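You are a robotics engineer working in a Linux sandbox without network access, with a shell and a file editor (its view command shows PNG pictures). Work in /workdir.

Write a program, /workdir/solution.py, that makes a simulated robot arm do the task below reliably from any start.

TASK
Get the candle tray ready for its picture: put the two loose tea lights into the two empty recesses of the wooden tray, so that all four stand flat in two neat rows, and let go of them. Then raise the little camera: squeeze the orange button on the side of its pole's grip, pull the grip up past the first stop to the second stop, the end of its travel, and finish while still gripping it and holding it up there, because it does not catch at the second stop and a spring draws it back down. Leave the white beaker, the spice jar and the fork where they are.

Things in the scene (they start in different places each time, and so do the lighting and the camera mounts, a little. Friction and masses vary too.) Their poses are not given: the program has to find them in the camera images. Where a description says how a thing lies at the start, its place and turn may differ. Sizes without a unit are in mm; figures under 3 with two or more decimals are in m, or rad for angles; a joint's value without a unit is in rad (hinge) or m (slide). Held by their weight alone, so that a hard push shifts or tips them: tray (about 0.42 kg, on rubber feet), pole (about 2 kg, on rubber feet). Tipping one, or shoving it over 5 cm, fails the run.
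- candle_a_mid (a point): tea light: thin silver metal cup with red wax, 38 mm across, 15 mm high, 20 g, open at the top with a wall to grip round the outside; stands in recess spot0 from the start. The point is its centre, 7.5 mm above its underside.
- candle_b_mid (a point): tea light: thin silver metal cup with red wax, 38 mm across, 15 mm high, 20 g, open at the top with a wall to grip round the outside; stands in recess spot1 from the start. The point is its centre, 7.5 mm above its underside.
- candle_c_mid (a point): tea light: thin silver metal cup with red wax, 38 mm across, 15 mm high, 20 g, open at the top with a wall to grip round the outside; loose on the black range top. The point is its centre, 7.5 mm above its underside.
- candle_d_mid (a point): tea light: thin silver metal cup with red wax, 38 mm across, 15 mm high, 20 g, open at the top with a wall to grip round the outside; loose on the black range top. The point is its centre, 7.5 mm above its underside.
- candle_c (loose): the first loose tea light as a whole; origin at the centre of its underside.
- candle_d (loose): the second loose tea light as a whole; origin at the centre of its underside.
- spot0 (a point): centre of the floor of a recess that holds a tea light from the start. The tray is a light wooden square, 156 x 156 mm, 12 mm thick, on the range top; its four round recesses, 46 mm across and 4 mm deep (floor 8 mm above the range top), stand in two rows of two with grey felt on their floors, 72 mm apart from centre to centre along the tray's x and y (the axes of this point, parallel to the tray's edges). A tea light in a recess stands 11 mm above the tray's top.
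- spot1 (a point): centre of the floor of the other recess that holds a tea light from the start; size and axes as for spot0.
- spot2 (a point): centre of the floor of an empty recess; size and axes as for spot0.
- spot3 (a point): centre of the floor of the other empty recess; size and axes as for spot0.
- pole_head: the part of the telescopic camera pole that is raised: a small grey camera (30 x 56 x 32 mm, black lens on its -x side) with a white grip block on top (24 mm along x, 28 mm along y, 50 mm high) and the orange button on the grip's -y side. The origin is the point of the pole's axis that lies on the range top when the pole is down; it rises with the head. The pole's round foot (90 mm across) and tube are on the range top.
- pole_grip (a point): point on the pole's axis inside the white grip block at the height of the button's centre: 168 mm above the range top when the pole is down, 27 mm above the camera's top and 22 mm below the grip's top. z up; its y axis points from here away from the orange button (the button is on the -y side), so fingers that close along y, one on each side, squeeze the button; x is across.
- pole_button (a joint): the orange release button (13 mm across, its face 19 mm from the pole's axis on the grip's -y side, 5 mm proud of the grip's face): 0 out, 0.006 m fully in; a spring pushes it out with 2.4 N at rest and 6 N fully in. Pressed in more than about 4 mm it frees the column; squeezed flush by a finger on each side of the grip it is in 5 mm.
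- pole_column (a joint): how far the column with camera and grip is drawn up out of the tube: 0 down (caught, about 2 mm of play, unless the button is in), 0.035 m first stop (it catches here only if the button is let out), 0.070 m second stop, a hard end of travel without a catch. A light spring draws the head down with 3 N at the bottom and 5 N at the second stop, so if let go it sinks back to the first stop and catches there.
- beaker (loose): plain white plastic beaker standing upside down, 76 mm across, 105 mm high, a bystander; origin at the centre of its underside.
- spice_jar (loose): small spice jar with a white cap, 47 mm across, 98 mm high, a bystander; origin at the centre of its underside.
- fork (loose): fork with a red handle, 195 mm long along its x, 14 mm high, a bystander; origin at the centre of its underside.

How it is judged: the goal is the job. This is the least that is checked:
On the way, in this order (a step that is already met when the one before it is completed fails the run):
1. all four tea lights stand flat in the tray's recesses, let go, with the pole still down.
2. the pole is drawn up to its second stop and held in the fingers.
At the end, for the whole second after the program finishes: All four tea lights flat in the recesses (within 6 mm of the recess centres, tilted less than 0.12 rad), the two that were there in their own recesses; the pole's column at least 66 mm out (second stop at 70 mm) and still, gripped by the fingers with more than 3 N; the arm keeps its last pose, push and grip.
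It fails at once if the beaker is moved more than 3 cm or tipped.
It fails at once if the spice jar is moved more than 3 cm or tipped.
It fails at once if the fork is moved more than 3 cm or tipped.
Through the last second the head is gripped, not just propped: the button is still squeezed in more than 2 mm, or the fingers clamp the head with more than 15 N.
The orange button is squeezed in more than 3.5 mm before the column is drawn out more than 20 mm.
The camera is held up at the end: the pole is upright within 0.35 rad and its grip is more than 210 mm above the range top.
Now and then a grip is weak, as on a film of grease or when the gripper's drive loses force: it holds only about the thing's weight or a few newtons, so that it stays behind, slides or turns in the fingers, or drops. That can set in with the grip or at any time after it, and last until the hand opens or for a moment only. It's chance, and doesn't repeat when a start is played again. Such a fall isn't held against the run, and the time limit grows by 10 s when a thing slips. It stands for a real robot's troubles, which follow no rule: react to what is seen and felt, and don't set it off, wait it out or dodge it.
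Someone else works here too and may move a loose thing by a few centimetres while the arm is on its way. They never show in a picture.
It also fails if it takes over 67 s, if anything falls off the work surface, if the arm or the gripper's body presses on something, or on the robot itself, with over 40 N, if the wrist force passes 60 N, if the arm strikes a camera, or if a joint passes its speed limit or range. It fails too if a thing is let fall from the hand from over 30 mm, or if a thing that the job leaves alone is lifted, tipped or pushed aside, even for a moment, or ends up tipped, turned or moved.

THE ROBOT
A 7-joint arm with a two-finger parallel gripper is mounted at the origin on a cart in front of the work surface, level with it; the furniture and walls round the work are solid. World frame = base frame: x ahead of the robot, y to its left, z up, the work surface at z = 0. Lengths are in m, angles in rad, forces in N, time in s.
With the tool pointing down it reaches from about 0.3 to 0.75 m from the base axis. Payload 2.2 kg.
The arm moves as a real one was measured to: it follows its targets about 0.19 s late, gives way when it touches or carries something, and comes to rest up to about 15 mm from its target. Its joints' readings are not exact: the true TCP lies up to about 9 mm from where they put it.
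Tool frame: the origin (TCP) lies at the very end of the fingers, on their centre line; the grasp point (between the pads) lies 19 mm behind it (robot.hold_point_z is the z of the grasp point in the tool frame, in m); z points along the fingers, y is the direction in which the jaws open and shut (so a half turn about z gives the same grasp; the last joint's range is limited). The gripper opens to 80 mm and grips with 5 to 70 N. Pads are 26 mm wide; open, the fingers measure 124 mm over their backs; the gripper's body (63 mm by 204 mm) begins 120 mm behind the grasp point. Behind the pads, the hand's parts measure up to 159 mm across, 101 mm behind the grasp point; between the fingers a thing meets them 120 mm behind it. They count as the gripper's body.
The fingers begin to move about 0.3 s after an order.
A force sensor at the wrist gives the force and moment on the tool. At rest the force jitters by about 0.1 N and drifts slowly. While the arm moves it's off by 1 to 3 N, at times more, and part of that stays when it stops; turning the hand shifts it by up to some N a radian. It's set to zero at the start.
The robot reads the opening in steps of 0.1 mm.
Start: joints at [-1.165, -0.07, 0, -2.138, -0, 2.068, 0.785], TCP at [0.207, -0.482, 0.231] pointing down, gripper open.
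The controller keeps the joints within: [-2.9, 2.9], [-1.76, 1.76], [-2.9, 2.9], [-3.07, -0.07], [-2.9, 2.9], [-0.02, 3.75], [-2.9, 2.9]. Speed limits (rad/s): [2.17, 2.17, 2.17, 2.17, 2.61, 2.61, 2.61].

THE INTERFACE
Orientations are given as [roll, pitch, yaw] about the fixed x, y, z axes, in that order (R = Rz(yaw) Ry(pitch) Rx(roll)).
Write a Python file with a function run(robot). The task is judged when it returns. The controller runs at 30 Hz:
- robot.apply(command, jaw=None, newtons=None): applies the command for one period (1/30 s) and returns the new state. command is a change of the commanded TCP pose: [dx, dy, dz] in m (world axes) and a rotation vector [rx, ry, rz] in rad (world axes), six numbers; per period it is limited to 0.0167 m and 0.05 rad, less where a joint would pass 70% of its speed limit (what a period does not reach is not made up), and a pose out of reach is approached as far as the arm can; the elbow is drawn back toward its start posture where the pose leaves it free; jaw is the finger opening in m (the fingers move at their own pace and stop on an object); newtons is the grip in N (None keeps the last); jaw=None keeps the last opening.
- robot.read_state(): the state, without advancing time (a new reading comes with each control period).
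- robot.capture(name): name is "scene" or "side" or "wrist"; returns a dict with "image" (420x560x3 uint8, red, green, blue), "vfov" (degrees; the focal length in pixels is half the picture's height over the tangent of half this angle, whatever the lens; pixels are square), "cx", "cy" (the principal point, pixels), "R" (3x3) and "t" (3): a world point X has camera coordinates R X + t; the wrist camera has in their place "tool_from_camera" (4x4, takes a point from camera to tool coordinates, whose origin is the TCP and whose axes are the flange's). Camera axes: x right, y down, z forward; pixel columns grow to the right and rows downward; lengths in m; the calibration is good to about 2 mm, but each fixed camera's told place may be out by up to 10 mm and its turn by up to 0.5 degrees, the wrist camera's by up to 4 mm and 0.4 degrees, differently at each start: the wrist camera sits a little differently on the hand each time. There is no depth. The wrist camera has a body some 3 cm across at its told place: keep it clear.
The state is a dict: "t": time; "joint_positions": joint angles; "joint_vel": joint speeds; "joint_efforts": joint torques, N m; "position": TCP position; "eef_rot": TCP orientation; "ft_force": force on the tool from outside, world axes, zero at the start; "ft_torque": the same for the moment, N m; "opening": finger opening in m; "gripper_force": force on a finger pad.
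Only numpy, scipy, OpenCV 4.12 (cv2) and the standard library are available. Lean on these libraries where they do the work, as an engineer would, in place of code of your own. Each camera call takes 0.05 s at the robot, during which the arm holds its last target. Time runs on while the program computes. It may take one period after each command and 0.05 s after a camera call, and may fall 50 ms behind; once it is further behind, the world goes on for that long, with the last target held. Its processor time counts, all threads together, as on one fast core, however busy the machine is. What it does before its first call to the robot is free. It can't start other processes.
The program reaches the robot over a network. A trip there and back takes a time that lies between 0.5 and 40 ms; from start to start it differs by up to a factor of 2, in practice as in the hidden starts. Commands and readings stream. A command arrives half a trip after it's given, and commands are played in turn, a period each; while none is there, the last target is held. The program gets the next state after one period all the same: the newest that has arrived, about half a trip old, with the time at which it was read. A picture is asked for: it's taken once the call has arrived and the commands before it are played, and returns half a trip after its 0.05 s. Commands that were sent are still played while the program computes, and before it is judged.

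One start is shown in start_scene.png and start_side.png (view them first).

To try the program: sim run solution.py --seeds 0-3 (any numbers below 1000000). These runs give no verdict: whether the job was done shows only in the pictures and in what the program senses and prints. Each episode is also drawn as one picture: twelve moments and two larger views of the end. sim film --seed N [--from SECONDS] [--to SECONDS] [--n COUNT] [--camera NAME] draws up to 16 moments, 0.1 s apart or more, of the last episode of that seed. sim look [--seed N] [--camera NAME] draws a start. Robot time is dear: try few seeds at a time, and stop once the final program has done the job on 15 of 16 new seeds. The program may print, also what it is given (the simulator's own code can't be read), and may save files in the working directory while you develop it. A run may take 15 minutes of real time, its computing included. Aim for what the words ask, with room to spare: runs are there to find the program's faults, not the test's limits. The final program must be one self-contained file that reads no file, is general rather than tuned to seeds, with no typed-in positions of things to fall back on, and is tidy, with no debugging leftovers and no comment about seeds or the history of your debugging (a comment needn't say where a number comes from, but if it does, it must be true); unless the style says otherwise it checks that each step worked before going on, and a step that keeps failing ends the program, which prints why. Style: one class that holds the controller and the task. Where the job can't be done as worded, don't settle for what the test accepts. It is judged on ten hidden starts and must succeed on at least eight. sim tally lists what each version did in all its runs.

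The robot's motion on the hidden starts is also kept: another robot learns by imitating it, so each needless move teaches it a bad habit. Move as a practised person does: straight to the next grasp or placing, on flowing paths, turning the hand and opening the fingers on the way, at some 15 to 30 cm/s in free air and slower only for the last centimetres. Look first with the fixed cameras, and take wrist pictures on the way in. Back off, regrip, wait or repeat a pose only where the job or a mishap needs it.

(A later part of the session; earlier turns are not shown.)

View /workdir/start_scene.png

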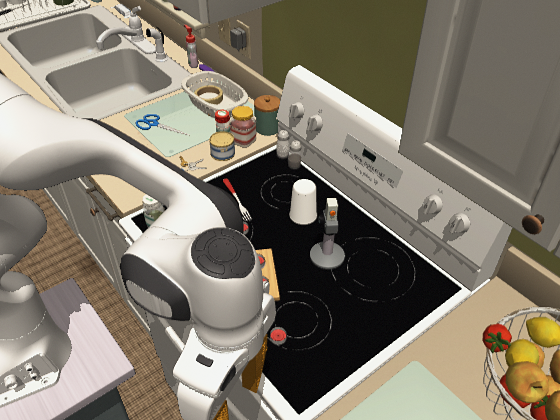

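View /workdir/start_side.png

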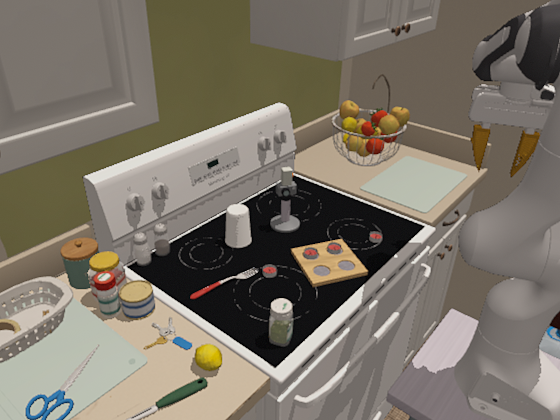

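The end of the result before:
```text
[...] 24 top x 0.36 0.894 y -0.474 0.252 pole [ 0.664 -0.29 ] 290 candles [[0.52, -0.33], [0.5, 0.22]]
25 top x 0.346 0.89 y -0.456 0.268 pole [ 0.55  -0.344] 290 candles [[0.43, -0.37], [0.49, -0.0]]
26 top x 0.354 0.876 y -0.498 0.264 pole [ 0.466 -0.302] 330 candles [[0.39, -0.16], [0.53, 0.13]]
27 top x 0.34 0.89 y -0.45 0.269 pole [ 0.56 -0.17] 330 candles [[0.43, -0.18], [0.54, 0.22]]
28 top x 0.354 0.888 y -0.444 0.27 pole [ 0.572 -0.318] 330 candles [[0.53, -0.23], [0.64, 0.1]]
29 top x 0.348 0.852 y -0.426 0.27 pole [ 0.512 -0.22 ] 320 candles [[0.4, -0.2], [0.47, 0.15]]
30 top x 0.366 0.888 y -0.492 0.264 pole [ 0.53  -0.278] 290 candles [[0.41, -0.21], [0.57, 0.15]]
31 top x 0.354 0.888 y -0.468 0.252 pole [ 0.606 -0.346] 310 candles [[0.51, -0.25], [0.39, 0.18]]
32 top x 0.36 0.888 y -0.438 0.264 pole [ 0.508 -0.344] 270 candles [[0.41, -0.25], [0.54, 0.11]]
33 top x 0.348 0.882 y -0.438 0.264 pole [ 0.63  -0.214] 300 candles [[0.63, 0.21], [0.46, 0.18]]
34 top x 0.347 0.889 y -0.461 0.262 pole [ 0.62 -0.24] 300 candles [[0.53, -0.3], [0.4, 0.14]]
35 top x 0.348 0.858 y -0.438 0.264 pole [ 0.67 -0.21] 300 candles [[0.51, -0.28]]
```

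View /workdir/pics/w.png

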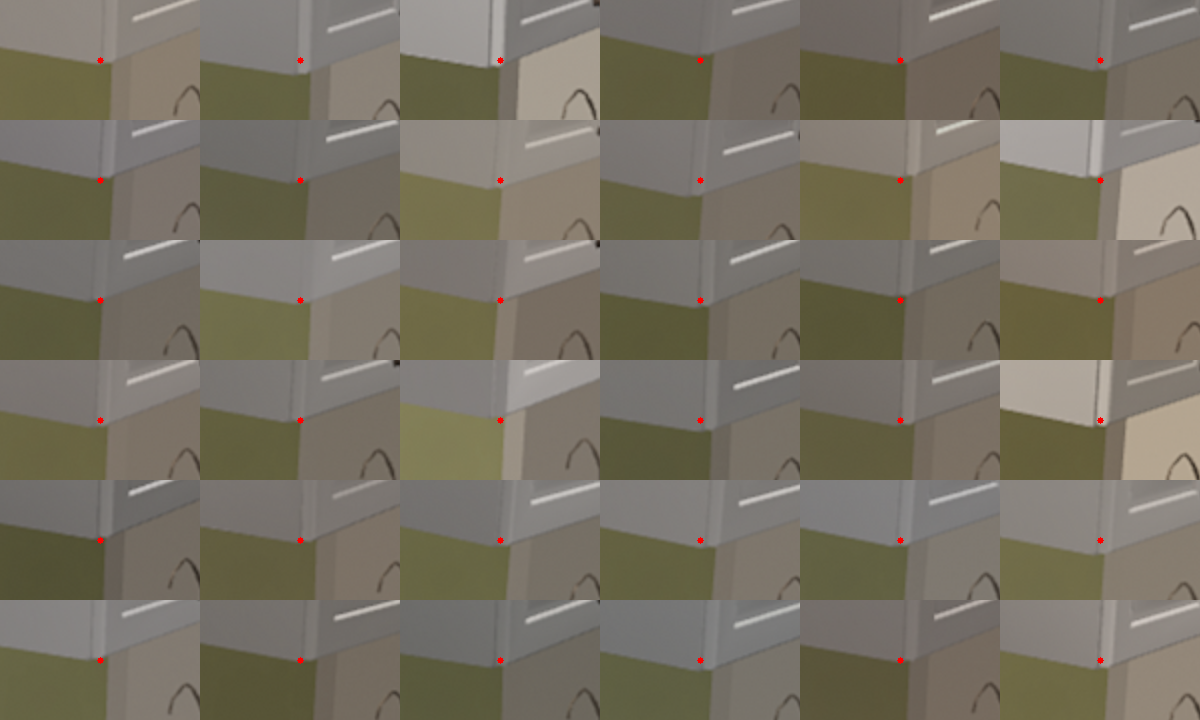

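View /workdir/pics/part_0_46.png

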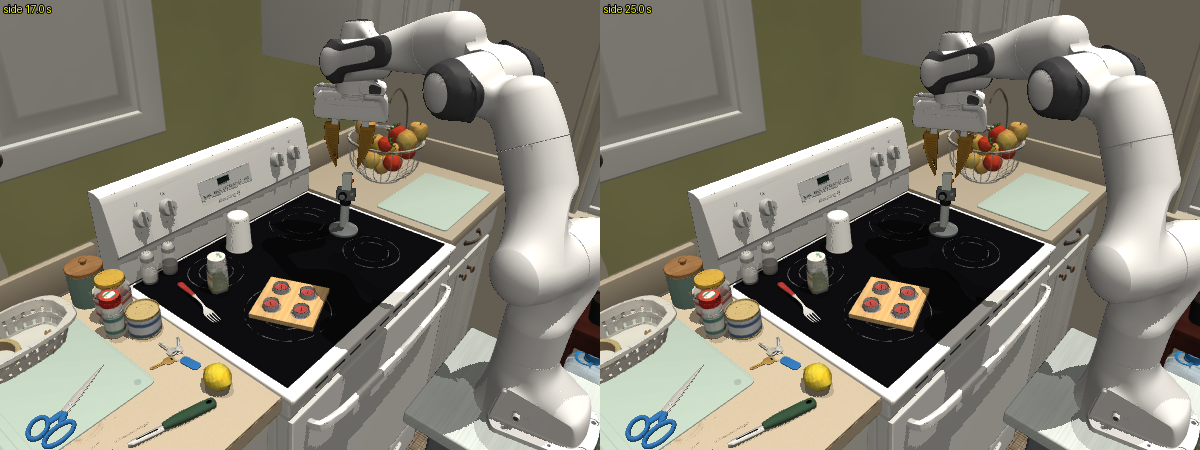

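```bash
cd /workdir && python3 - <<'E'
import pickle,numpy as np,cv2
tiles=[]
for key,ii in (('7d64456f',(23,24,25,28,29,35)),('5b2aaf9d',(24,25,26,29,30,34))):
    D=pickle.load(open(f'data/run_{key}.pkl','rb'))
    for i in ii:
        p=D['pics'][i];im=p['c']['image'][...,::-1]
        im=cv2.resize(im[130:340,115:395] if i not in (35,34,30) and not (key[0]=='7' and i==29) else im,(560,420),interpolation=cv2.INTER_CUBIC);cv2.putText(im,'%s %d'%(key,i),(5,20),0,.6,(0,255,0),2);tiles.append(im)
print(np.round(D['pics'][2]['c']['tool_from_camera'],3))
cv2.imwrite('pics/w.png',np.vstack([np.hstack(tiles[i:i+3]) for i in range(0,12,3)]))
E
python3 dev/show.py 5b2aaf9d 17.8 20.8 3
```

View /workdir/pics/w.png

```text
[[ 0.    -0.97  -0.244  0.072]
 [ 1.     0.     0.001  0.014]
 [-0.001 -0.244  0.97  -0.185]
 [ 0.     0.     0.     1.   ]]
17.80 ref [574.5 -41.2  21.3 -11.2] pos [575.2 -43.2  27.5] miss [-0.   1.8  0.1  4.1  0.6  0.3] bias [0.1 1.1 1. ] F [ 0.1  0.2 -0.1] 32.0 16.9
17.90 ref [574.4 -41.2  18.9 -11.2] pos [575.2 -42.4  24.5] miss [-0.5  1.2 -0.6  3.4  0.7 -0.3] bias [0.  1.3 0.9] F [ 0.2  0.3 -0.5] 32.0 16.9
18.00 ref [574.4 -41.1  18.6 -11.2] pos [575.  -41.7  21.7] miss [-0.5  0.6 -0.4  2.4  0.6 -0.6] bias [-0.   1.3  0.9] F [ 1.   0.3 -0.9] 32.0 16.9
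18.10 ref [574.3 -41.1  18.6 -11.2] pos [574.4 -41.7  19.4] miss [-0.2  0.4 -0.2  1.8  0.3 -0.6] bias [-0.   1.3  0.9] F [ 0.8 -0.1 -0.6] 32.0 16.9
18.20 ref [574.3 -41.1  18.6 -11.2] pos [573.8 -41.8  18.7] miss [ 0.5  0.6 -0.1  1.7 -1.2 -0.3] bias [-0.   1.3  0.9] F [ 0.6  0.5 -0.4] 32.0 16.9
18.30 ref [574.3 -41.1  18.6 -11.2] pos [573.8 -41.8  18.7] miss [ 0.6  0.7 -0.1  1.7 -1.3 -0.3] bias [-0.   1.3  0.9] F [ 0.4  0.4 -0.5] 32.0 16.9
18.40 ref [574.3 -41.1  18.6 -11.2] pos [573.8 -41.8  18.7] miss [ 0.6  0.7 -0.1  1.7 -1.3 -0.3] bias [-0.   1.3  0.9] F [ 0.4  0.4 -0.1] 34.2 8.4
18.50 ref [574.3 -41.1  18.6 -11.2] pos [573.9 -40.8  18.7] miss [ 0.5  0.4 -0.1  1.6 -1.3 -0.7] bias [-0.   1.3  0.9] F [0.8 3.6 0.3] 42.8 7.9
18.81 ref [573.8 -41.5  18.6 -11.2] pos [574.5 -35.5  18.8] miss [-0.3 -5.6 -0.2 -1.9 -0.6 -7.4] bias [-0.   1.1  0.8] F [1.2 2.7 0.1] 52.0 7.6
18.91 ref [573.9 -41.5  18.6 -11.2] pos [574.6 -35.7  18.9] miss [-0.5 -5.8 -0.2 -1.9 -0.6 -7.4] bias [-0.1  0.5  0.8] F [1.1 3.2 0.2] 52.0 7.6
19.01 ref [573.9 -41.5  18.6 -11.2] pos [574.7 -36.4  18.9] miss [-0.9 -5.4 -0.3 -1.8  0.  -6.3] bias [-0.2 -0.   0.8] F [1.  3.8 0.4] 52.0 7.8
19.11 ref [574.  -41.5  18.6 -11.2] pos [574.7 -36.9  18.9] miss [-0.9 -4.7 -0.3 -1.8  0.2 -5.2] bias [-0.2 -0.5  0.8] F [0.6 4.6 0.6] 52.0 7.9
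19.21 ref [574.  -41.5  18.6 -11.2] pos [574.7 -37.   18.9] miss [-0.8 -4.5 -0.3 -1.8  0.2 -4.9] bias [-0.3 -1.   0.7] F [0.7 4.4 0.5] 52.0 7.9
19.31 ref [574.1 -41.5  18.6 -11.2] pos [574.7 -37.   18.9] miss [-0.7 -4.5 -0.3 -1.8  0.2 -4.9] bias [-0.4 -1.4  0.7] F [0.6 4.7 0.3] 52.0 7.9
19.41 ref [574.1 -41.5  18.6 -11.2] pos [574.7 -37.1  18.9] miss [-0.6 -4.5 -0.3 -1.9  0.2 -4.8] bias [-0.5 -1.9  0.7] F [0.4 4.8 0.2] 52.0 8.0
19.51 ref [574.1 -41.5  18.6 -11.2] pos [574.7 -37.2  18.9] miss [-0.6 -4.4 -0.3 -2.1  0.2 -4.5] bias [-0.5 -2.3  0.6] F [0.4 4.6 0.5] 52.0 8.0
19.61 ref [574.1 -41.5  18.6 -11.2] pos [574.6 -37.3  18.9] miss [-0.6 -4.2 -0.3 -2.5  0.2 -4. ] bias [-0.6 -2.7  0.6] F [0.9 4.6 0.6] 52.0 8.1
19.71 ref [574.1 -41.5  18.6 -11.2] pos [574.6 -37.5  18.9] miss [-0.5 -4.1 -0.3 -2.8  0.2 -3.6] bias [-0.6 -3.1  0.6] F [1.  5.1 0.4] 52.0 8.1
19.81 ref [574.1 -41.5  18.6 -11.2] pos [574.6 -37.6  18.9] miss [-0.5 -4.  -0.3 -3.   0.2 -3.3] bias [-0.7 -3.5  0.5] F [0.9 5.  0.6] 52.0 8.2
19.91 ref [574.1 -41.5  18.6 -11.2] pos [574.6 -37.7  18.9] miss [-0.5 -3.9 -0.3 -3.1  0.2 -2.9] bias [-0.7 -3.9  0.5] F [1.3 5.3 0.5] 52.0 8.2
20.01 ref [574.1 -41.5  18.6 -11.2] pos [574.6 -37.8  18.9] miss [-0.5 -3.8 -0.3 -3.3  0.2 -2. ] bias [-0.8 -4.3  0.5] F [1.  5.  0.3] 52.0 8.3
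20.11 ref [574.1 -41.5  18.6 -11.2] pos [574.5 -38.9  18.8] miss [-0.5 -3.6 -0.3 -3.3  0.2 -1.3] bias [-0.8 -4.7  0.5] F [ 0.7  1.3 -0.6] 52.0 0.0
20.21 ref [572.1 -42.9  18.5 -11.2] pos [574.  -44.4  18.8] miss [-0.1  0.9 -0.2  0.7 -0.3  0. ] bias [-0.9 -4.8  0.4] F [0.7 0.5 0.2] 52.0 0.0
20.31 ref [571.4 -43.3  18.5 -11.2] pos [573.3 -49.2  18.5] miss [ 0.5  6.4 -0.1  3.2 -0.8  5.2] bias [-0.8 -4.3  0.4] F [ 0.6 -0.2  0.2] 52.0 0.1
20.41 ref [571.4 -43.3  18.5 -11.2] pos [572.4 -50.7  18. ] miss [ 0.3  8.3  0.4  3.2 -0.3  9.9] bias [-0.8 -3.5  0.4] F [ 0.1 -0.1  0.1] 52.0 0.1
20.51 ref [571.4 -43.3  18.5 -11.2] pos [571.8 -48.8  17.7] miss [-0.4  6.4  0.7  2.2 -0.7  8.9] bias [-0.8 -2.8  0.5] F [-0.4  0.4  0.1] 52.0 0.0
20.61 ref [571.4 -43.3  18.5 -11.2] pos [571.7 -46.1  17.6] miss [-0.3  3.6  0.9  0.6 -1.2  5. ] bias [-0.9 -2.4  0.6] F [ 0.3  0.2 -0.5] 52.0 0.0
20.71 ref [570.7 -43.8  18.5 -11.2] pos [571.4 -44.8  17.9] miss [-0.1  1.7  0.7 -0.5 -1.2  2.3] bias [-0.9 -2.2  0.7] F [ 0.4  0.5 -0.3] 52.0 0.0
```

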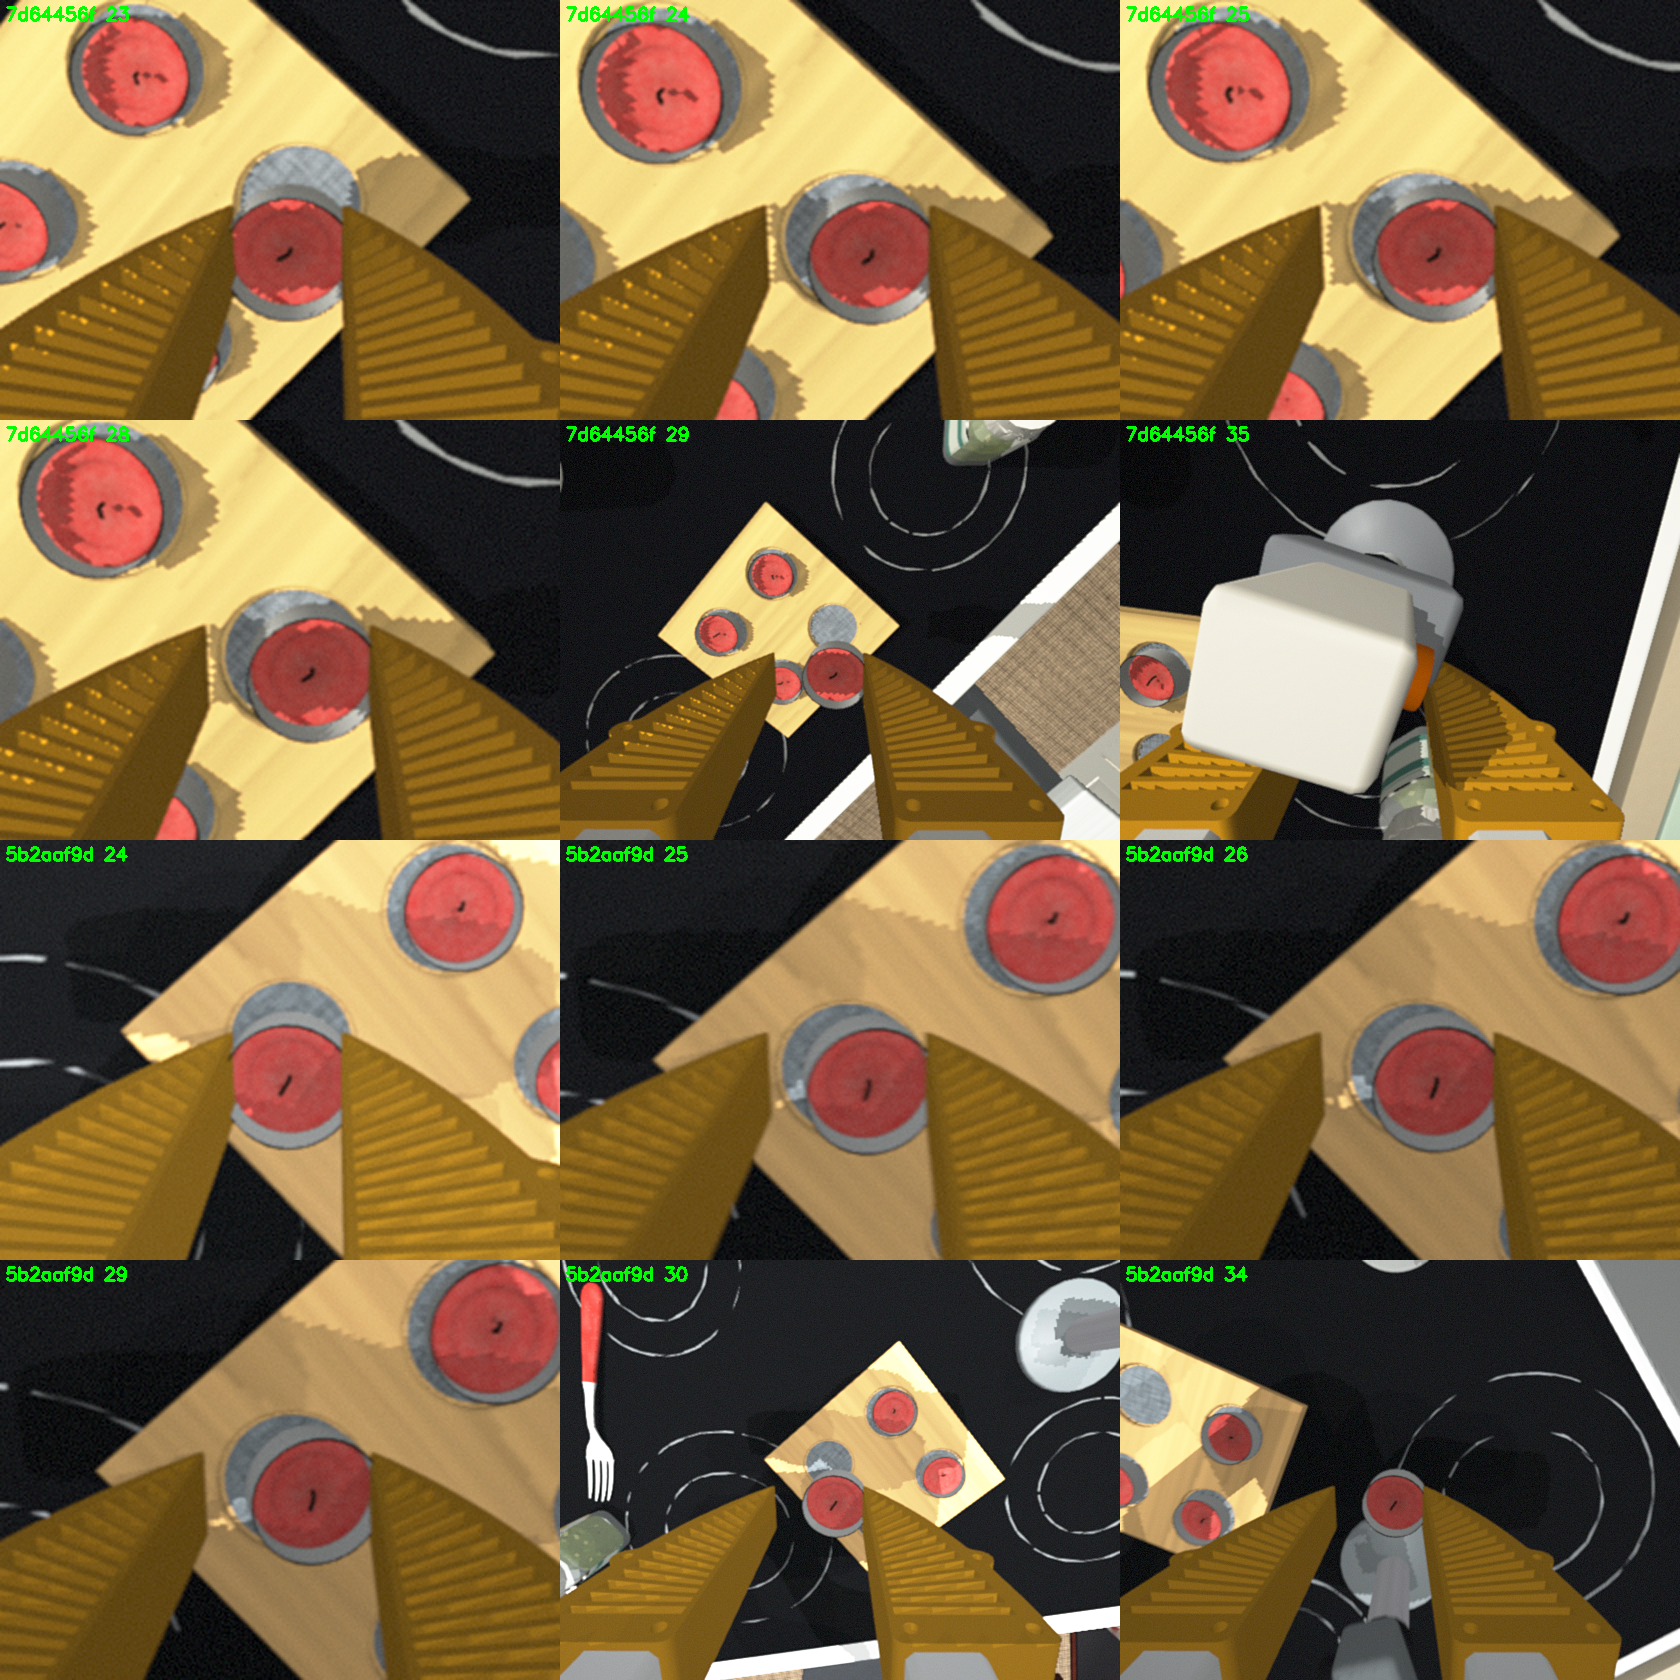

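```bash
cd /workdir && python3 - <<'E'
import pickle,glob,numpy as np
np.set_printoptions(precision=1,suppress=True,linewidth=220)
for f in sorted(glob.glob('data/run_*.pkl')):
    D=pickle.load(open(f,'rb'));L=D['log'];ev=D['ev'];T=np.array([l['s']['t'] for l in L]);O=np.array([l['s']['opening'] for l in L])*1e3;G=np.array([l['s']['gripper_force'] for l in L])
    for i,e in enumerate(ev):
        if e['name']=='close_hand' and .03<e['r']<.04 and e['pos'][2]<.1:
            b=np.searchsorted(T,e['t']);c=[x for x in ev[:i] if x['name']=='track_candle' and x['r']][-1]['x'];h=[x['r'] for x in ev[i:] if x['name']=='held_candle' and x['r'] is not None][:1]
            o=[x for x in ev[i:] if x['name']=='open_hand'][:1];k=np.searchsorted(T,o[0]['t']) if o else b
            print(f[9:17],'t %4.1f'%e['t'],'open',O[b-5:b+1],'F',G[b-4:b+1],'tips above est. base %.1f'%((e['pos'][2]-c[2])*1e3),'tip z %.1f'%(e['pos'][2]*1e3),'hang',h[0][:2]*1e3 if h else '','later',O[k-12:k-11],G[k-12:k-11],'after',G[min(k,len(G)-1)].round(1))
E
```

```text
3253411a t  4.4 open [38.8 35.4 34.5 34.5 34.5 34.5] F [ 4. 15. 15. 15. 15.] tips above est. base 5.3 tip z 8.4 hang [-1.  -0.1] later [34.9] [15.] after 0.0
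3253411a t 10.9 open [38.8 35.4 34.9 34.9 34.9 34.9] F [ 6.3 15.  15.  15.  15. ] tips above est. base 10.5 tip z 4.7 hang [-3.2 -0.3] later [34.9] [15.] after 0.0
3253411a t 15.3 open [38.8 35.4 34.5 34.5 34.5 34.5] F [ 4. 15. 15. 15. 15.] tips above est. base 5.1 tip z 17.6 hang [0.6 0.2] later [34.5] [15.] after 0.0
3253411a t 20.8 open [38.8 35.4 34.6 34.6 34.6 34.6] F [ 4.5 15.  15.  15.  15. ] tips above est. base 5.6 tip z 7.7 hang [ 0.3 -0.2] later [34.6] [15.] after 0.0
53023012 t  4.2 open [41.1 37.9 34.7 34.6 34.6 34.6] F [ 0.  12.1 15.  15.  15. ] tips above est. base 4.8 tip z 8.8 hang [-0.4  0.2] later [34.6] [15.] after 0.0
53023012 t 10.6 open [41.1 37.9 34.7 34.5 34.5 34.5] F [ 0.1 11.9 15.  15.  15. ] tips above est. base 4.9 tip z 8.2 hang [-1.7  0.3] later [34.5] [15.] after 0.0
5b2aaf9d t  4.5 open [41.1 37.9 34.7 34.6 34.6 34.6] F [ 0.  13.1 15.  15.  15. ] tips above est. base 5.7 tip z 9.1 hang [-1.3  0.1] later [8.2] [0.] after 0.0
5b2aaf9d t  7.9 open [37.9 34.7 33.5 33.5 33.5 33.5] F [ 8.7 15.  15.  15.  15. ] tips above est. base 5.6 tip z 8.4 hang [-1.3  0.1] later [33.5] [15.] after 0.0
5b2aaf9d t 15.2 open [37.9 34.7 32.1 32.  32.  32. ] F [ 7.7 17.6 16.9 16.9 16.9] tips above est. base 5.9 tip z 8.2 hang [-1.6  0.6] later [32.] [16.9] after 8.0
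5b2aaf9d t 21.3 open [37.9 34.7 32.  31.8 31.7 31.7] F [ 6.7 17.1 16.1 16.2 16.3] tips above est. base 5.8 tip z 18.7 hang [1.6 0.7] later [31.8] [16.] after 6.9
5cb23768 t  5.8 open [40.2 36.8 34.7 34.7 34.7 34.7] F [ 1.1 15.3 15.2 15.3 15.3] tips above est. base 1.4 tip z 3.8 hang [-2.9 -0.3] later [34.7] [15.] after 0.8
5cb23768 t 13.1 open [40.2 36.8 34.6 34.6 34.6 34.6] F [ 0.5 15.3 15.3 15.3 15.3] tips above est. base 3.0 tip z 5.5 hang [-1.  -0.5] later [34.6] [15.3] after 3.0
6a50a42a t  4.4 open [38.8 35.4 34.6 34.6 34.6 34.6] F [ 4.5 15.  15.  15.  15. ] tips above est. base 5.0 tip z 7.9 hang [-1.1  0.2] later [34.6] [15.] after 1.5
6a50a42a t 11.0 open [38.8 35.4 34.7 34.7 34.7 34.7] F [ 5. 15. 15. 15. 15.] tips above est. base 4.8 tip z 6.8 hang [-2.1  0.1] later [36.] [2.5] after 0.5
6a50a42a t 15.2 open [38.8 35.4 33.4 33.4 33.4 33.4] F [ 4.1 15.  15.  15.  15. ] tips above est. base 4.9 tip z 17.3 hang [-1.1  0.2] later [33.4] [15.] after 0.0
7d64456f t  5.5 open [41.1 37.9 34.7 34.6 34.6 34.6] F [ 0.  12.2 15.  15.  15. ] tips above est. base 4.5 tip z 7.9 hang [-1.7 -0. ] later [8.2] [0.] after 0.0
7d64456f t  8.8 open [37.9 34.6 33.2 33.2 33.2 33.2] F [ 7.3 15.  15.  15.  15. ] tips above est. base 5.2 tip z 8.7 hang [-1.7 -0. ] later [33.2] [15.] after 0.0
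7d64456f t 15.7 open [37.9 34.7 32.1 32.  32.  32. ] F [ 7.7 18.  17.4 17.3 17.4] tips above est. base 5.8 tip z 10.0 hang [-1.3  0.6] later [32.] [17.6] after 7.9
7d64456f t 22.6 open [37.9 34.6 32.1 32.1 32.1 32.1] F [ 8.5 18.5 17.6 17.5 17.5] tips above est. base 5.9 tip z 17.0 hang [-1.2  0.6] later [32.1] [17.6] after 8.4
7f20bf50 t  4.4 open [40.2 36.8 34.6 34.6 34.6 34.6] F [ 0.6 15.  15.  15.  15. ] tips above est. base 4.9 tip z 8.8 hang [-0.7  0. ] later [34.6] [15.] after 0.0
7f20bf50 t 12.2 open [40.2 36.8 34.3 34.3 34.3 34.3] F [ 0.2 15.  15.  15.  15. ] tips above est. base 4.7 tip z 8.2 hang [-0.8  0.2] later [34.3] [15.] after 0.0
873c668f t  4.2 open [41.1 37.9 34.7 34.5 34.5 34.5] F [ 0.2 11.2 15.  15.  15. ] tips above est. base 5.7 tip z 9.2 hang [-1.2 -0. ] later [33.2] [15.] after 0.0
873c668f t 11.4 open [37.9 34.6 33.2 33.2 33.2 33.2] F [ 7.3 15.  15.  15.  15. ] tips above est. base 5.6 tip z 9.3 hang [-0.5 -0. ] later [8.2] [0.] after 0.0
873c668f t 15.5 open [37.9 34.7 33.2 33.2 33.2 33.2] F [ 7.6 15.  15.  15.  15. ] tips above est. base 5.4 tip z 8.8 hang [-0.5 -0. ] later [33.4] [15.] after 0.0
8938fa1c t  4.5 open [38.8 35.4 34.6 34.6 34.6 34.6] F [ 4.3 15.  15.  15.  15. ] tips above est. base 5.0 tip z 8.3 hang [0.6 0.4] later [7.4] [0.] after 0.0
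8938fa1c t 11.1 open [38.8 35.4 33.2 33.2 33.2 33.2] F [ 3.6 15.1 15.  15.  15. ] tips above est. base 5.1 tip z 8.9 hang [-0.9  0.3] later [33.2] [15.] after 0.0
8938fa1c t 18.5 open [38.8 35.4 33.1 33.1 33.1 33.1] F [ 3.5 15.1 15.  15.  15. ] tips above est. base 5.2 tip z 22.7 hang [-1.2  0.3] later [33.1] [15.] after 0.0
8ad7cb7b t  4.4 open [37.9 34.7 34.3 34.3 34.3 34.3] F [ 9.3 15.  15.  15.  15. ] tips above est. base 5.5 tip z 9.9 hang [-0.1  0.1] later [8.2] [0.] after 0.0
8ad7cb7b t 10.4 open [41.1 37.9 34.7 34.5 34.5 34.5] F [ 0.2 11.2 15.  15.  15. ] tips above est. base 5.6 tip z 9.3 hang [-0.1  0.1] later [34.5] [15.] after 0.0
8ad7cb7b t 17.1 open [41.1 37.9 34.7 34.5 34.5 34.5] F [ 0.  10.6 15.  15.  15. ] tips above est. base 5.6 tip z 10.6 hang [-0.5  0.2] later [34.5] [15.] after 0.0
b3d117bd t  4.2 open [38.8 35.4 34.5 34.5 34.5 34.5] F [ 4. 15. 15. 15. 15.] tips above est. base 5.2 tip z 7.4 hang [-1.1  0. ] later [34.5] [15.] after 0.4
b3d117bd t 11.3 open [38.8 35.4 34.7 34.7 34.7 34.7] F [ 4.6 15.  15.  15.  15. ] tips above est. base 4.7 tip z 6.6 hang [-0.2 -0. ] later [33.6] [15.] after 1.3
b3d117bd t 14.8 open [38.8 35.4 33.6 33.6 33.6 33.6] F [ 4.5 15.  15.  15.  15. ] tips above est. base 4.6 tip z 6.8 hang [-0.2 -0. ] later [33.6] [15.] after 1.3
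ba915a1b t  4.2 open [41.  37.7 34.6 34.6 34.6 34.6] F [ 0.  15.7 15.  15.  15. ] tips above est. base 4.8 tip z 8.6 hang [-0.3  0.1] later [34.6] [15.] after 0.0
ba915a1b t 11.4 open [41.  37.7 34.6 34.6 34.6 34.6] F [ 0.  15.8 15.  15.  15. ] tips above est. base 4.2 tip z 8.0 hang [-0.8  0.2] later [34.6] [15.] after 0.2
be375b2c t  4.5 open [39.3 36.  34.7 34.7 34.7 34.7] F [ 2.7 15.1 15.1 15.1 15.1] tips above est. base 2.9 tip z 5.6 hang [-2.1 -0.1] later [34.7] [15.1] after 0.0
be375b2c t 13.5 open [39.3 36.  34.7 34.7 34.7 34.7] F [ 2.8 15.  15.  15.  15. ] tips above est. base 4.0 tip z 5.9 hang [-0.2 -0.2] later [34.7] [15.] after 1.7
c1088b58 t  4.4 open [38.8 35.4 34.6 34.6 34.6 34.6] F [ 4.3 15.  15.  15.  15. ] tips above est. base 5.2 tip z 8.6 hang [-0.6  0. ] later [34.6] [15.] after 0.0
c1088b58 t 11.9 open [38.8 35.4 34.6 34.6 34.6 34.6] F [ 4.2 15.  15.  15.  15. ] tips above est. base 4.7 tip z 8.2 hang [-1.5  0.1] later [34.6] [15.1] after 2.3
db22df1f t  5.5 open [40.2 36.8 34.5 34.5 34.5 34.5] F [ 0.3 15.  15.  15.  15. ] tips above est. base 4.1 tip z 7.1 hang [-1.7 -0.1] later [34.5] [15.] after 0.7
db22df1f t 12.6 open [40.2 36.8 34.5 34.5 34.5 34.5] F [ 0.3 15.  15.  15.  15. ] tips above est. base 5.2 tip z 8.6 hang [-1.2  0.1] later [34.5] [15.] after 0.0
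e7bfa92a t  4.2 open [41.1 37.9 34.7 34.5 34.5 34.5] F [ 0.  11.2 15.  15.  15. ] tips above est. base 5.5 tip z 9.1 hang [-0.8  0.2] later [34.5] [15.] after 0.0
e7bfa92a t 11.0 open [41.1 37.9 34.7 34.5 34.5 34.5] F [ 0.  11.7 15.  15.  15. ] tips above est. base 5.6 tip z 9.5 hang [-2.1  0.4] later [34.6] [15.] after 0.0
fbf67cda t  5.2 open [41.1 37.9 34.7 34.6 34.6 34.6] F [ 0. 12. 15. 15. 15.] tips above est. base 5.5 tip z 8.9 hang [ 0.7 -0.2] later [34.6] [15.] after 0.0
fbf67cda t 11.7 open [41.1 37.9 34.7 34.6 34.6 34.6] F [ 0.2 14.1 15.  15.  15. ] tips above est. base 5.0 tip z 7.9 hang [ 0.9 -0.1] later [34.6] [15.] after 0.0
```

```bash
cd /workdir && cat > dev/trayvis.py <<'E'
from rel import *
tiles=[]
for key,pic in eval(sys.argv[1]):
    D=pickle.load(open(f'data/run_{key}.pkl','rb'));ev=D['ev']
    e=[x for x in ev if x['name']=='track_tray' and x['pic']==pic][0];h=[x for x in ev if x['name']=='held_candle' and x['pic']==pic]
    T,v=replay(D,e)
    if h: T.blank_out(v,h[0]['r']+np.vstack([T.ring(.02,0),T.ring(.02,-.015)]))
    pose,sh,er=T.fit_edges(v,T.tray.pose,T.tray_edges,[("wood", 14), ("wood", 8), ("wood", 4), ("wood edge", 2), ("wood edge", 2)])
    P,_=T.tray_edges(T.seen_from(pose,v.centre));px=T.project(v,T.placed(pose,P));c=np.clip(px.mean(0),[160,150],[400,270]).astype(int);k=3
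    im=cv2.resize(v.image[...,::-1],None,fx=k,fy=k,interpolation=cv2.INTER_CUBIC)
    for p in px: cv2.circle(im,tuple(np.round((p+.5)*k-.5).astype(int).tolist()),2,(255,0,0),-1)
    im=im[(c[1]-150)*k:(c[1]+150)*k,(c[0]-160)*k:(c[0]+160)*k].copy();cv2.putText(im,'%s %d %.2f z %.1f'%(key,pic,sh,pose[2]*1e3),(5,20),0,.7,(255,255,0),2);tiles.append(im);print(key,pic,pose*[1e3,1e3,1e3,57.3],er*1e3)
sheet(tiles,2)
E
python3 dev/show.py e7bfa92a | grep "track_tray.*True"; python3 dev/show.py c1088b58 | grep "track_tray.*True"; PYTHONPATH=$PYTHONPATH:dev python3 dev/trayvis.py "[('e7bfa92a',20),('e7bfa92a',21),('e7bfa92a',11),('c1088b58',20)]"
```

View /workdir/pics/w.png

```text
 5.84- 5.84 pic 9 track_tray    [466.8 -22.2  69.8] True [530.3  51.3   4.5  22. ]
 6.21- 6.21 pic10 track_tray    [479.8  37.9  65.3] True [529.1  51.7   5.9  21.7]
 6.61- 6.61 pic11 track_tray    [482.7  69.6  49. ] True [528.9  51.9   5.4  21.6]
 7.84- 7.84 pic12 track_tray    [481.8  69.7  18.8] True [528.2  52.7   5.9  21.7]
11.78-11.78 pic17 track_tray    [493.  171.7  66.1] True [528.5  52.4   5.4  21.7]
12.14-12.14 pic18 track_tray    [501.3  85.8  71.8] True [529.3  51.2   5.6  21.4]
12.44-12.44 pic19 track_tray    [507.4  36.1  72.6] True [529.2  51.    5.4  21.6]
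12.94-12.94 pic20 track_tray    [508.8   2.4  48.1] True [530.9  54.3  -0.2  21.9]
14.50-14.50 pic21 track_tray    [512.5   5.   17.8] True [529.6  54.1   1.3  22.7]
 6.45- 6.45 pic 9 track_tray    [448.7 -22.2  64.7] True [502.4   6.    3.7  33.2]
 6.86- 6.86 pic10 track_tray    [453.1   7.8  46. ] True [502.2   5.4   4.   33.1]
 8.11- 8.11 pic11 track_tray    [451.7  14.5  16.9] True [501.8   5.5   4.3  33.2]
12.99-12.99 pic17 track_tray    [574.7  87.6  69.7] True [500.8   1.3   9.3  33.2]
13.38-13.38 pic18 track_tray    [530.1  20.6  74.5] True [498.7   1.2   6.8  32.8]
13.72-13.72 pic19 track_tray    [504.  -26.1  73. ] True [500.9   3.    3.7  33.1]
14.23-14.23 pic20 track_tray    [489.6 -48.8  42.8] True [501.9   4.6   1.6  33.2]
15.52-15.52 pic21 track_tray    [491.8 -46.9  15.6] True [501.4   5.1   4.2  33.3]
e7bfa92a 20 [530.9408  54.2592  -0.21    21.8989] [0.1987 0.1715 0.2872 2.2129]
e7bfa92a 21 [529.6591  54.1587   1.2892  22.6846] [0.2149 0.2042 0.2187 2.1407]
e7bfa92a 11 [528.9027  51.8831   5.3928  21.5629] [0.0728 0.0639 0.196  1.3033]
c1088b58 20 [501.9319   4.647    2.8232  33.1828] [0.087  0.0928 0.2076 1.4344]
```

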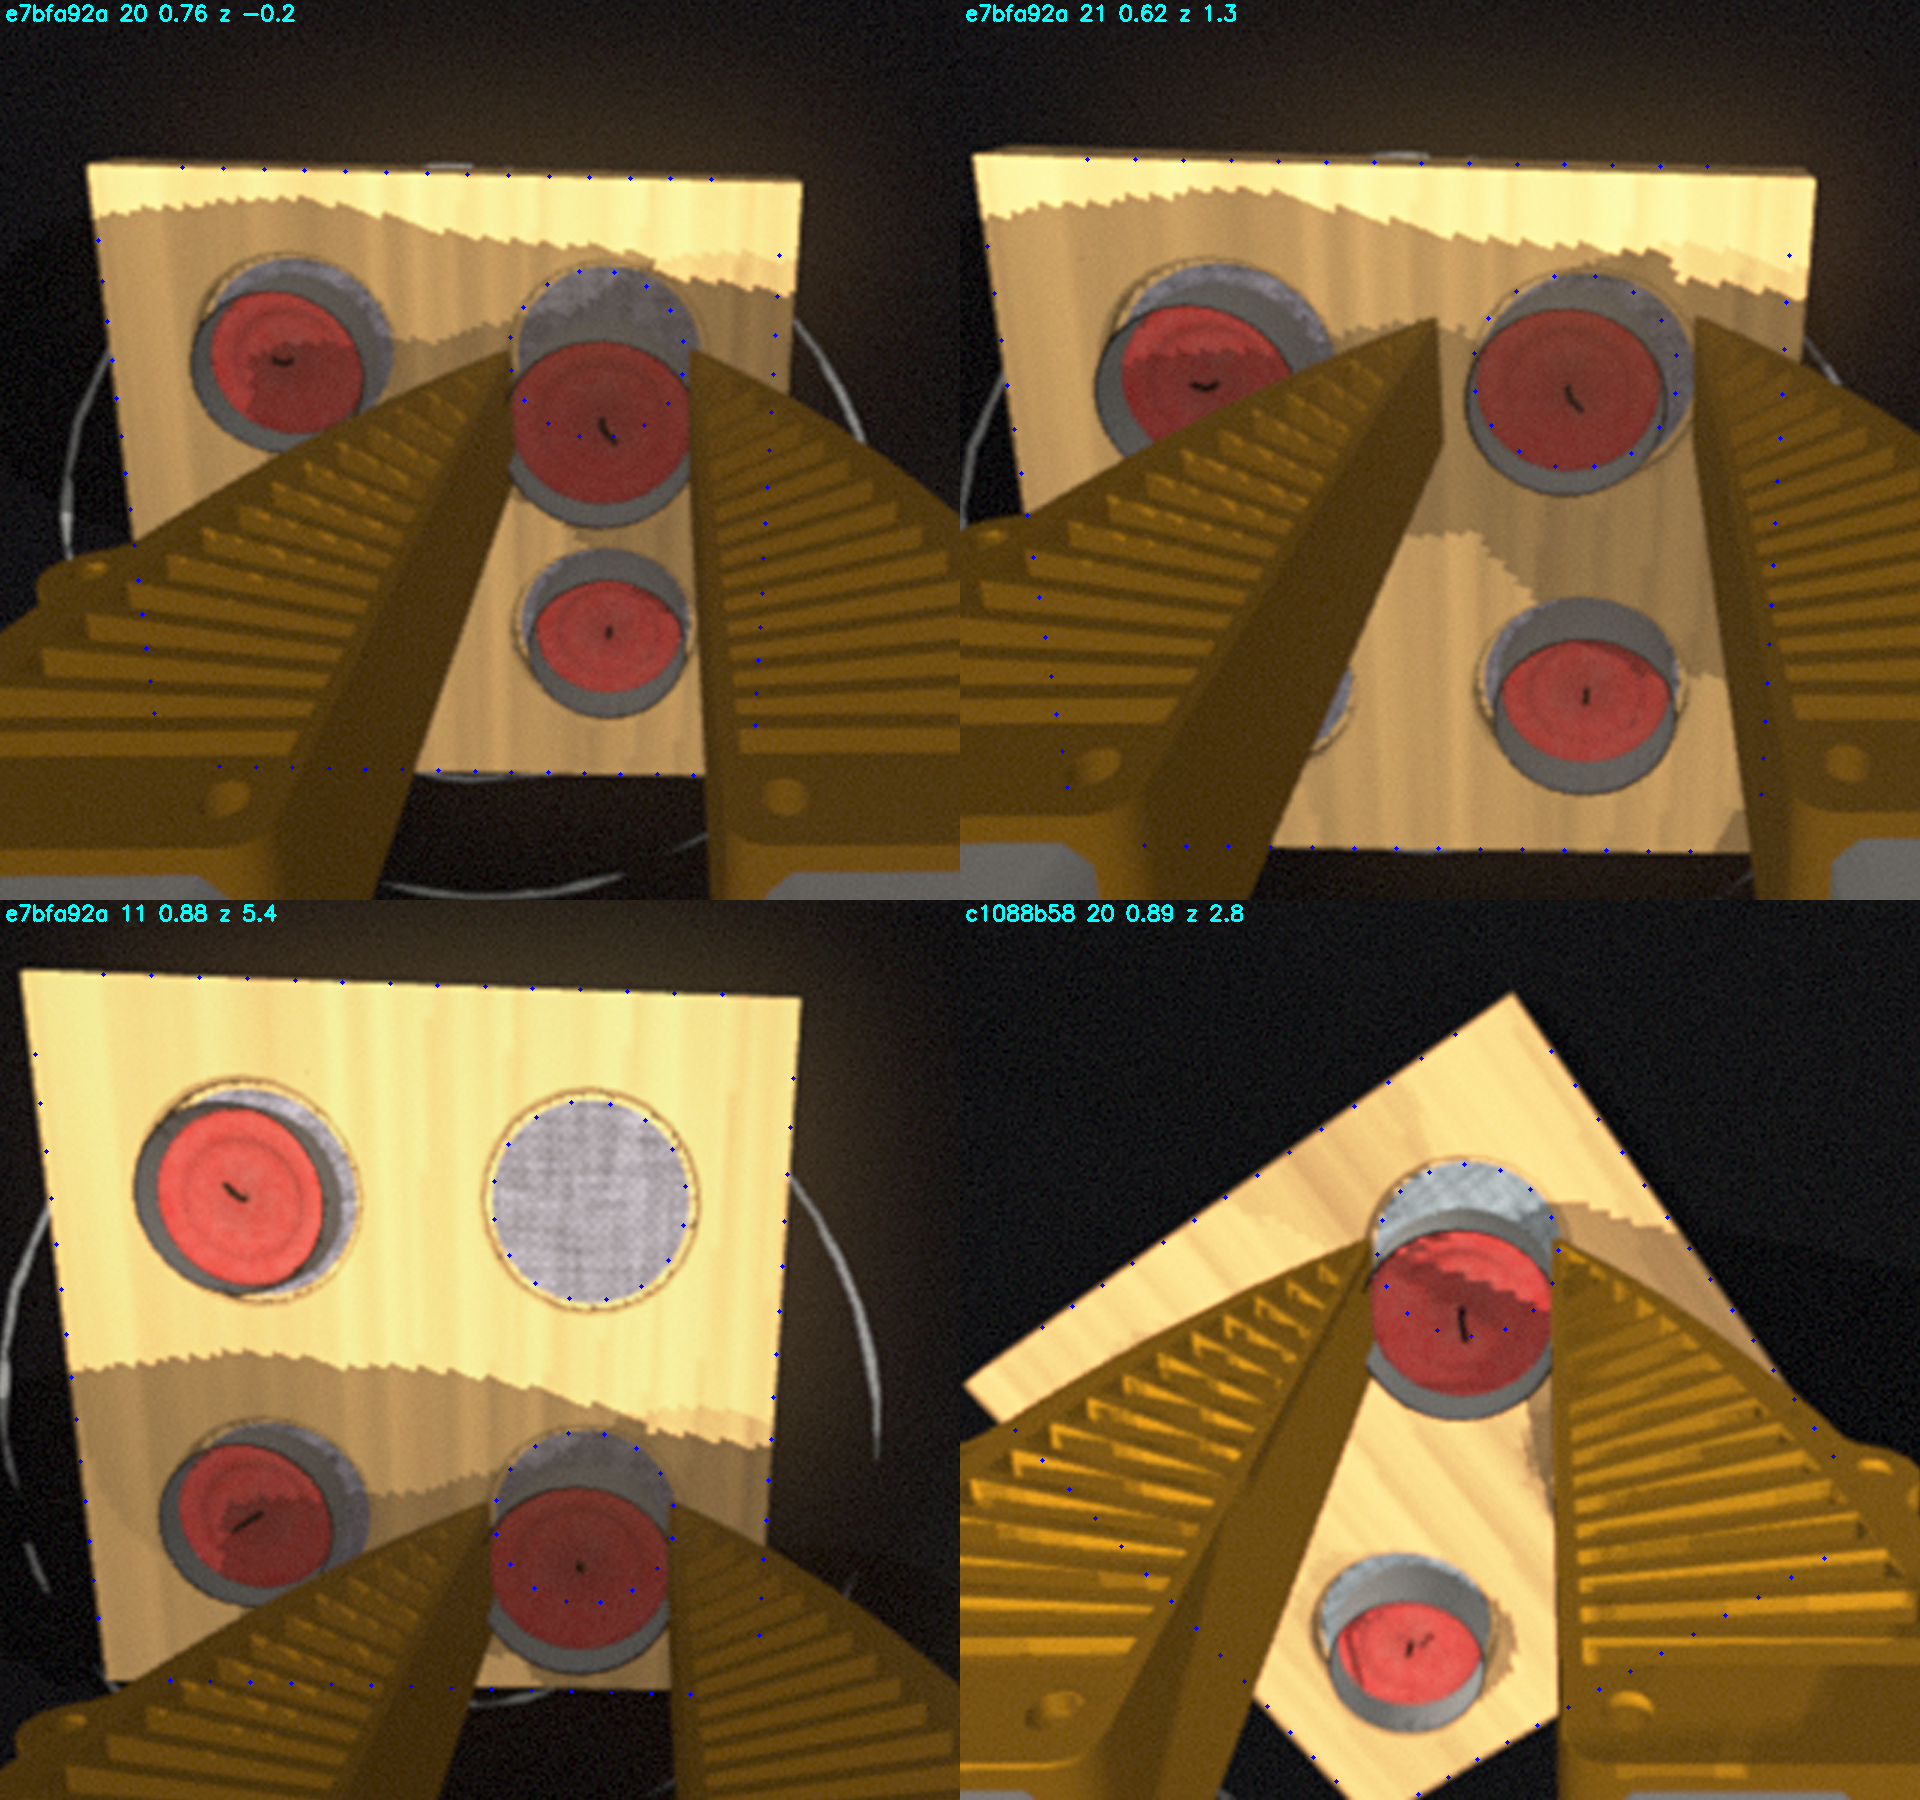

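```bash
cd /workdir && cat > dev/traycmp.py <<'E'
from rel import *
import glob
np.set_printoptions(precision=1,suppress=True,linewidth=200)
def variant(T,lim):
    def edges(camera):
        points, normals = T.rectangle(S.TRAY_HALF, S.TRAY_HALF, S.TRAY_TOP, 14)
        over=normals@camera-S.TRAY_HALF
        if lim is None: points[over>0,2]=.001
        else: points,normals=points[over<lim],normals[over<lim]
        inward = -T.ring(1, 0, 16)
        for recess, centre in enumerate(S.RECESSES):
            if recess not in T.seated: points, normals = np.vstack([points, centre - S.FELT_R * inward]), np.vstack([normals, inward])
        return points, normals
    return edges
res={l:[] for l in (None,.005,.012,.02)};fails={l:[0,0] for l in res}
for f in sorted(glob.glob('data/run_*.pkl')):
    D=pickle.load(open(f,'rb'));ev=D['ev'];out={l:[] for l in res}
    for i,e in enumerate(ev):
        if e['name']=='track_tray' and e['t']<17 and ev[i-1]['name'] in('held_candle','open_hand'):
            for l in res:
                T,v=replay(D,dict(e,things=ev[i-1]['things']));T.tray.seen=any(x['name']=='track_tray' and x['r'] for x in ev[:i])
                if ev[i-1]['name']=='held_candle':
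                    h=ev[i-1]['r'] if ev[i-1]['r'] is not None else np.array([0,0,.005]);T.blank_out(v,h+np.vstack([T.ring(.02,0),T.ring(.02,-.015)]))
                T.tray_edges=variant(T,l);ok=T.track_tray(v);close=e['pos'][2]<.052
                fails[l][int(close)]+=not ok
                if close: out[l].append(T.tray.pose[:3]*1e3 if ok else np.full(3,np.nan))
    if not out[None]: continue
    ref=np.nanmedian(np.vstack([out[l] for l in res]),0)
    for l in res: res[l]+=list(np.array(out[l])-ref)
    if max(np.nanmax(abs(np.array(out[l])-ref)) for l in res)>1.8: print(f[9:17],'\n',np.hstack([np.array(out[l])-ref for l in (None,.012)]))
for l in res: r=np.array(res[l]);print(l,'rms',np.sqrt(np.nanmean(r**2,0)).round(2).tolist(),'max',np.nanmax(abs(r),0),'fails far/close',fails[l],len(r))
E
OMP_NUM_THREADS=1 PYTHONPATH=$PYTHONPATH:dev python3 dev/traycmp.py
```

```text
53023012 
 [[ 0.  -0.1 -1.8  0.6 -1.3  0.1]
 [-0.3  0.3 -2.1 -0.  -0.1 -1.4]
 [ 0.   0.   0.   0.   0.   0. ]
 [-0.1  0.3  0.5 -0.1  0.3  0.5]]
be375b2c 
 [[ 0.   0.   0.   0.   0.   0. ]
 [-0.4  0.8  0.1 -0.4  0.8  0.1]
 [ 1.  -2.2 -2.   1.  -2.2 -2. ]]
e7bfa92a 
 [[-0.2  0.   0.1 -0.2  0.   0.1]
 [-0.9  0.9  0.7 -0.9  0.9  0.7]
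 [ 1.8  2.4 -5.5  0.6 -2.7 -0.1]
 [ 0.5  2.2 -4.   0.2 -1.  -1.1]]
None rms [0.43, 0.73, 1.12] max [1.8 2.4 5.5] fails far/close [16, 0] 59
0.005 rms [0.35, 0.79, 0.59] max [1.  2.7 2. ] fails far/close [21, 1] 59
0.012 rms [0.34, 0.78, 0.59] max [1.  2.7 2. ] fails far/close [21, 0] 59
0.02 rms [0.32, 0.8, 0.58] max [1.  2.7 2. ] fails far/close [20, 0] 59
```

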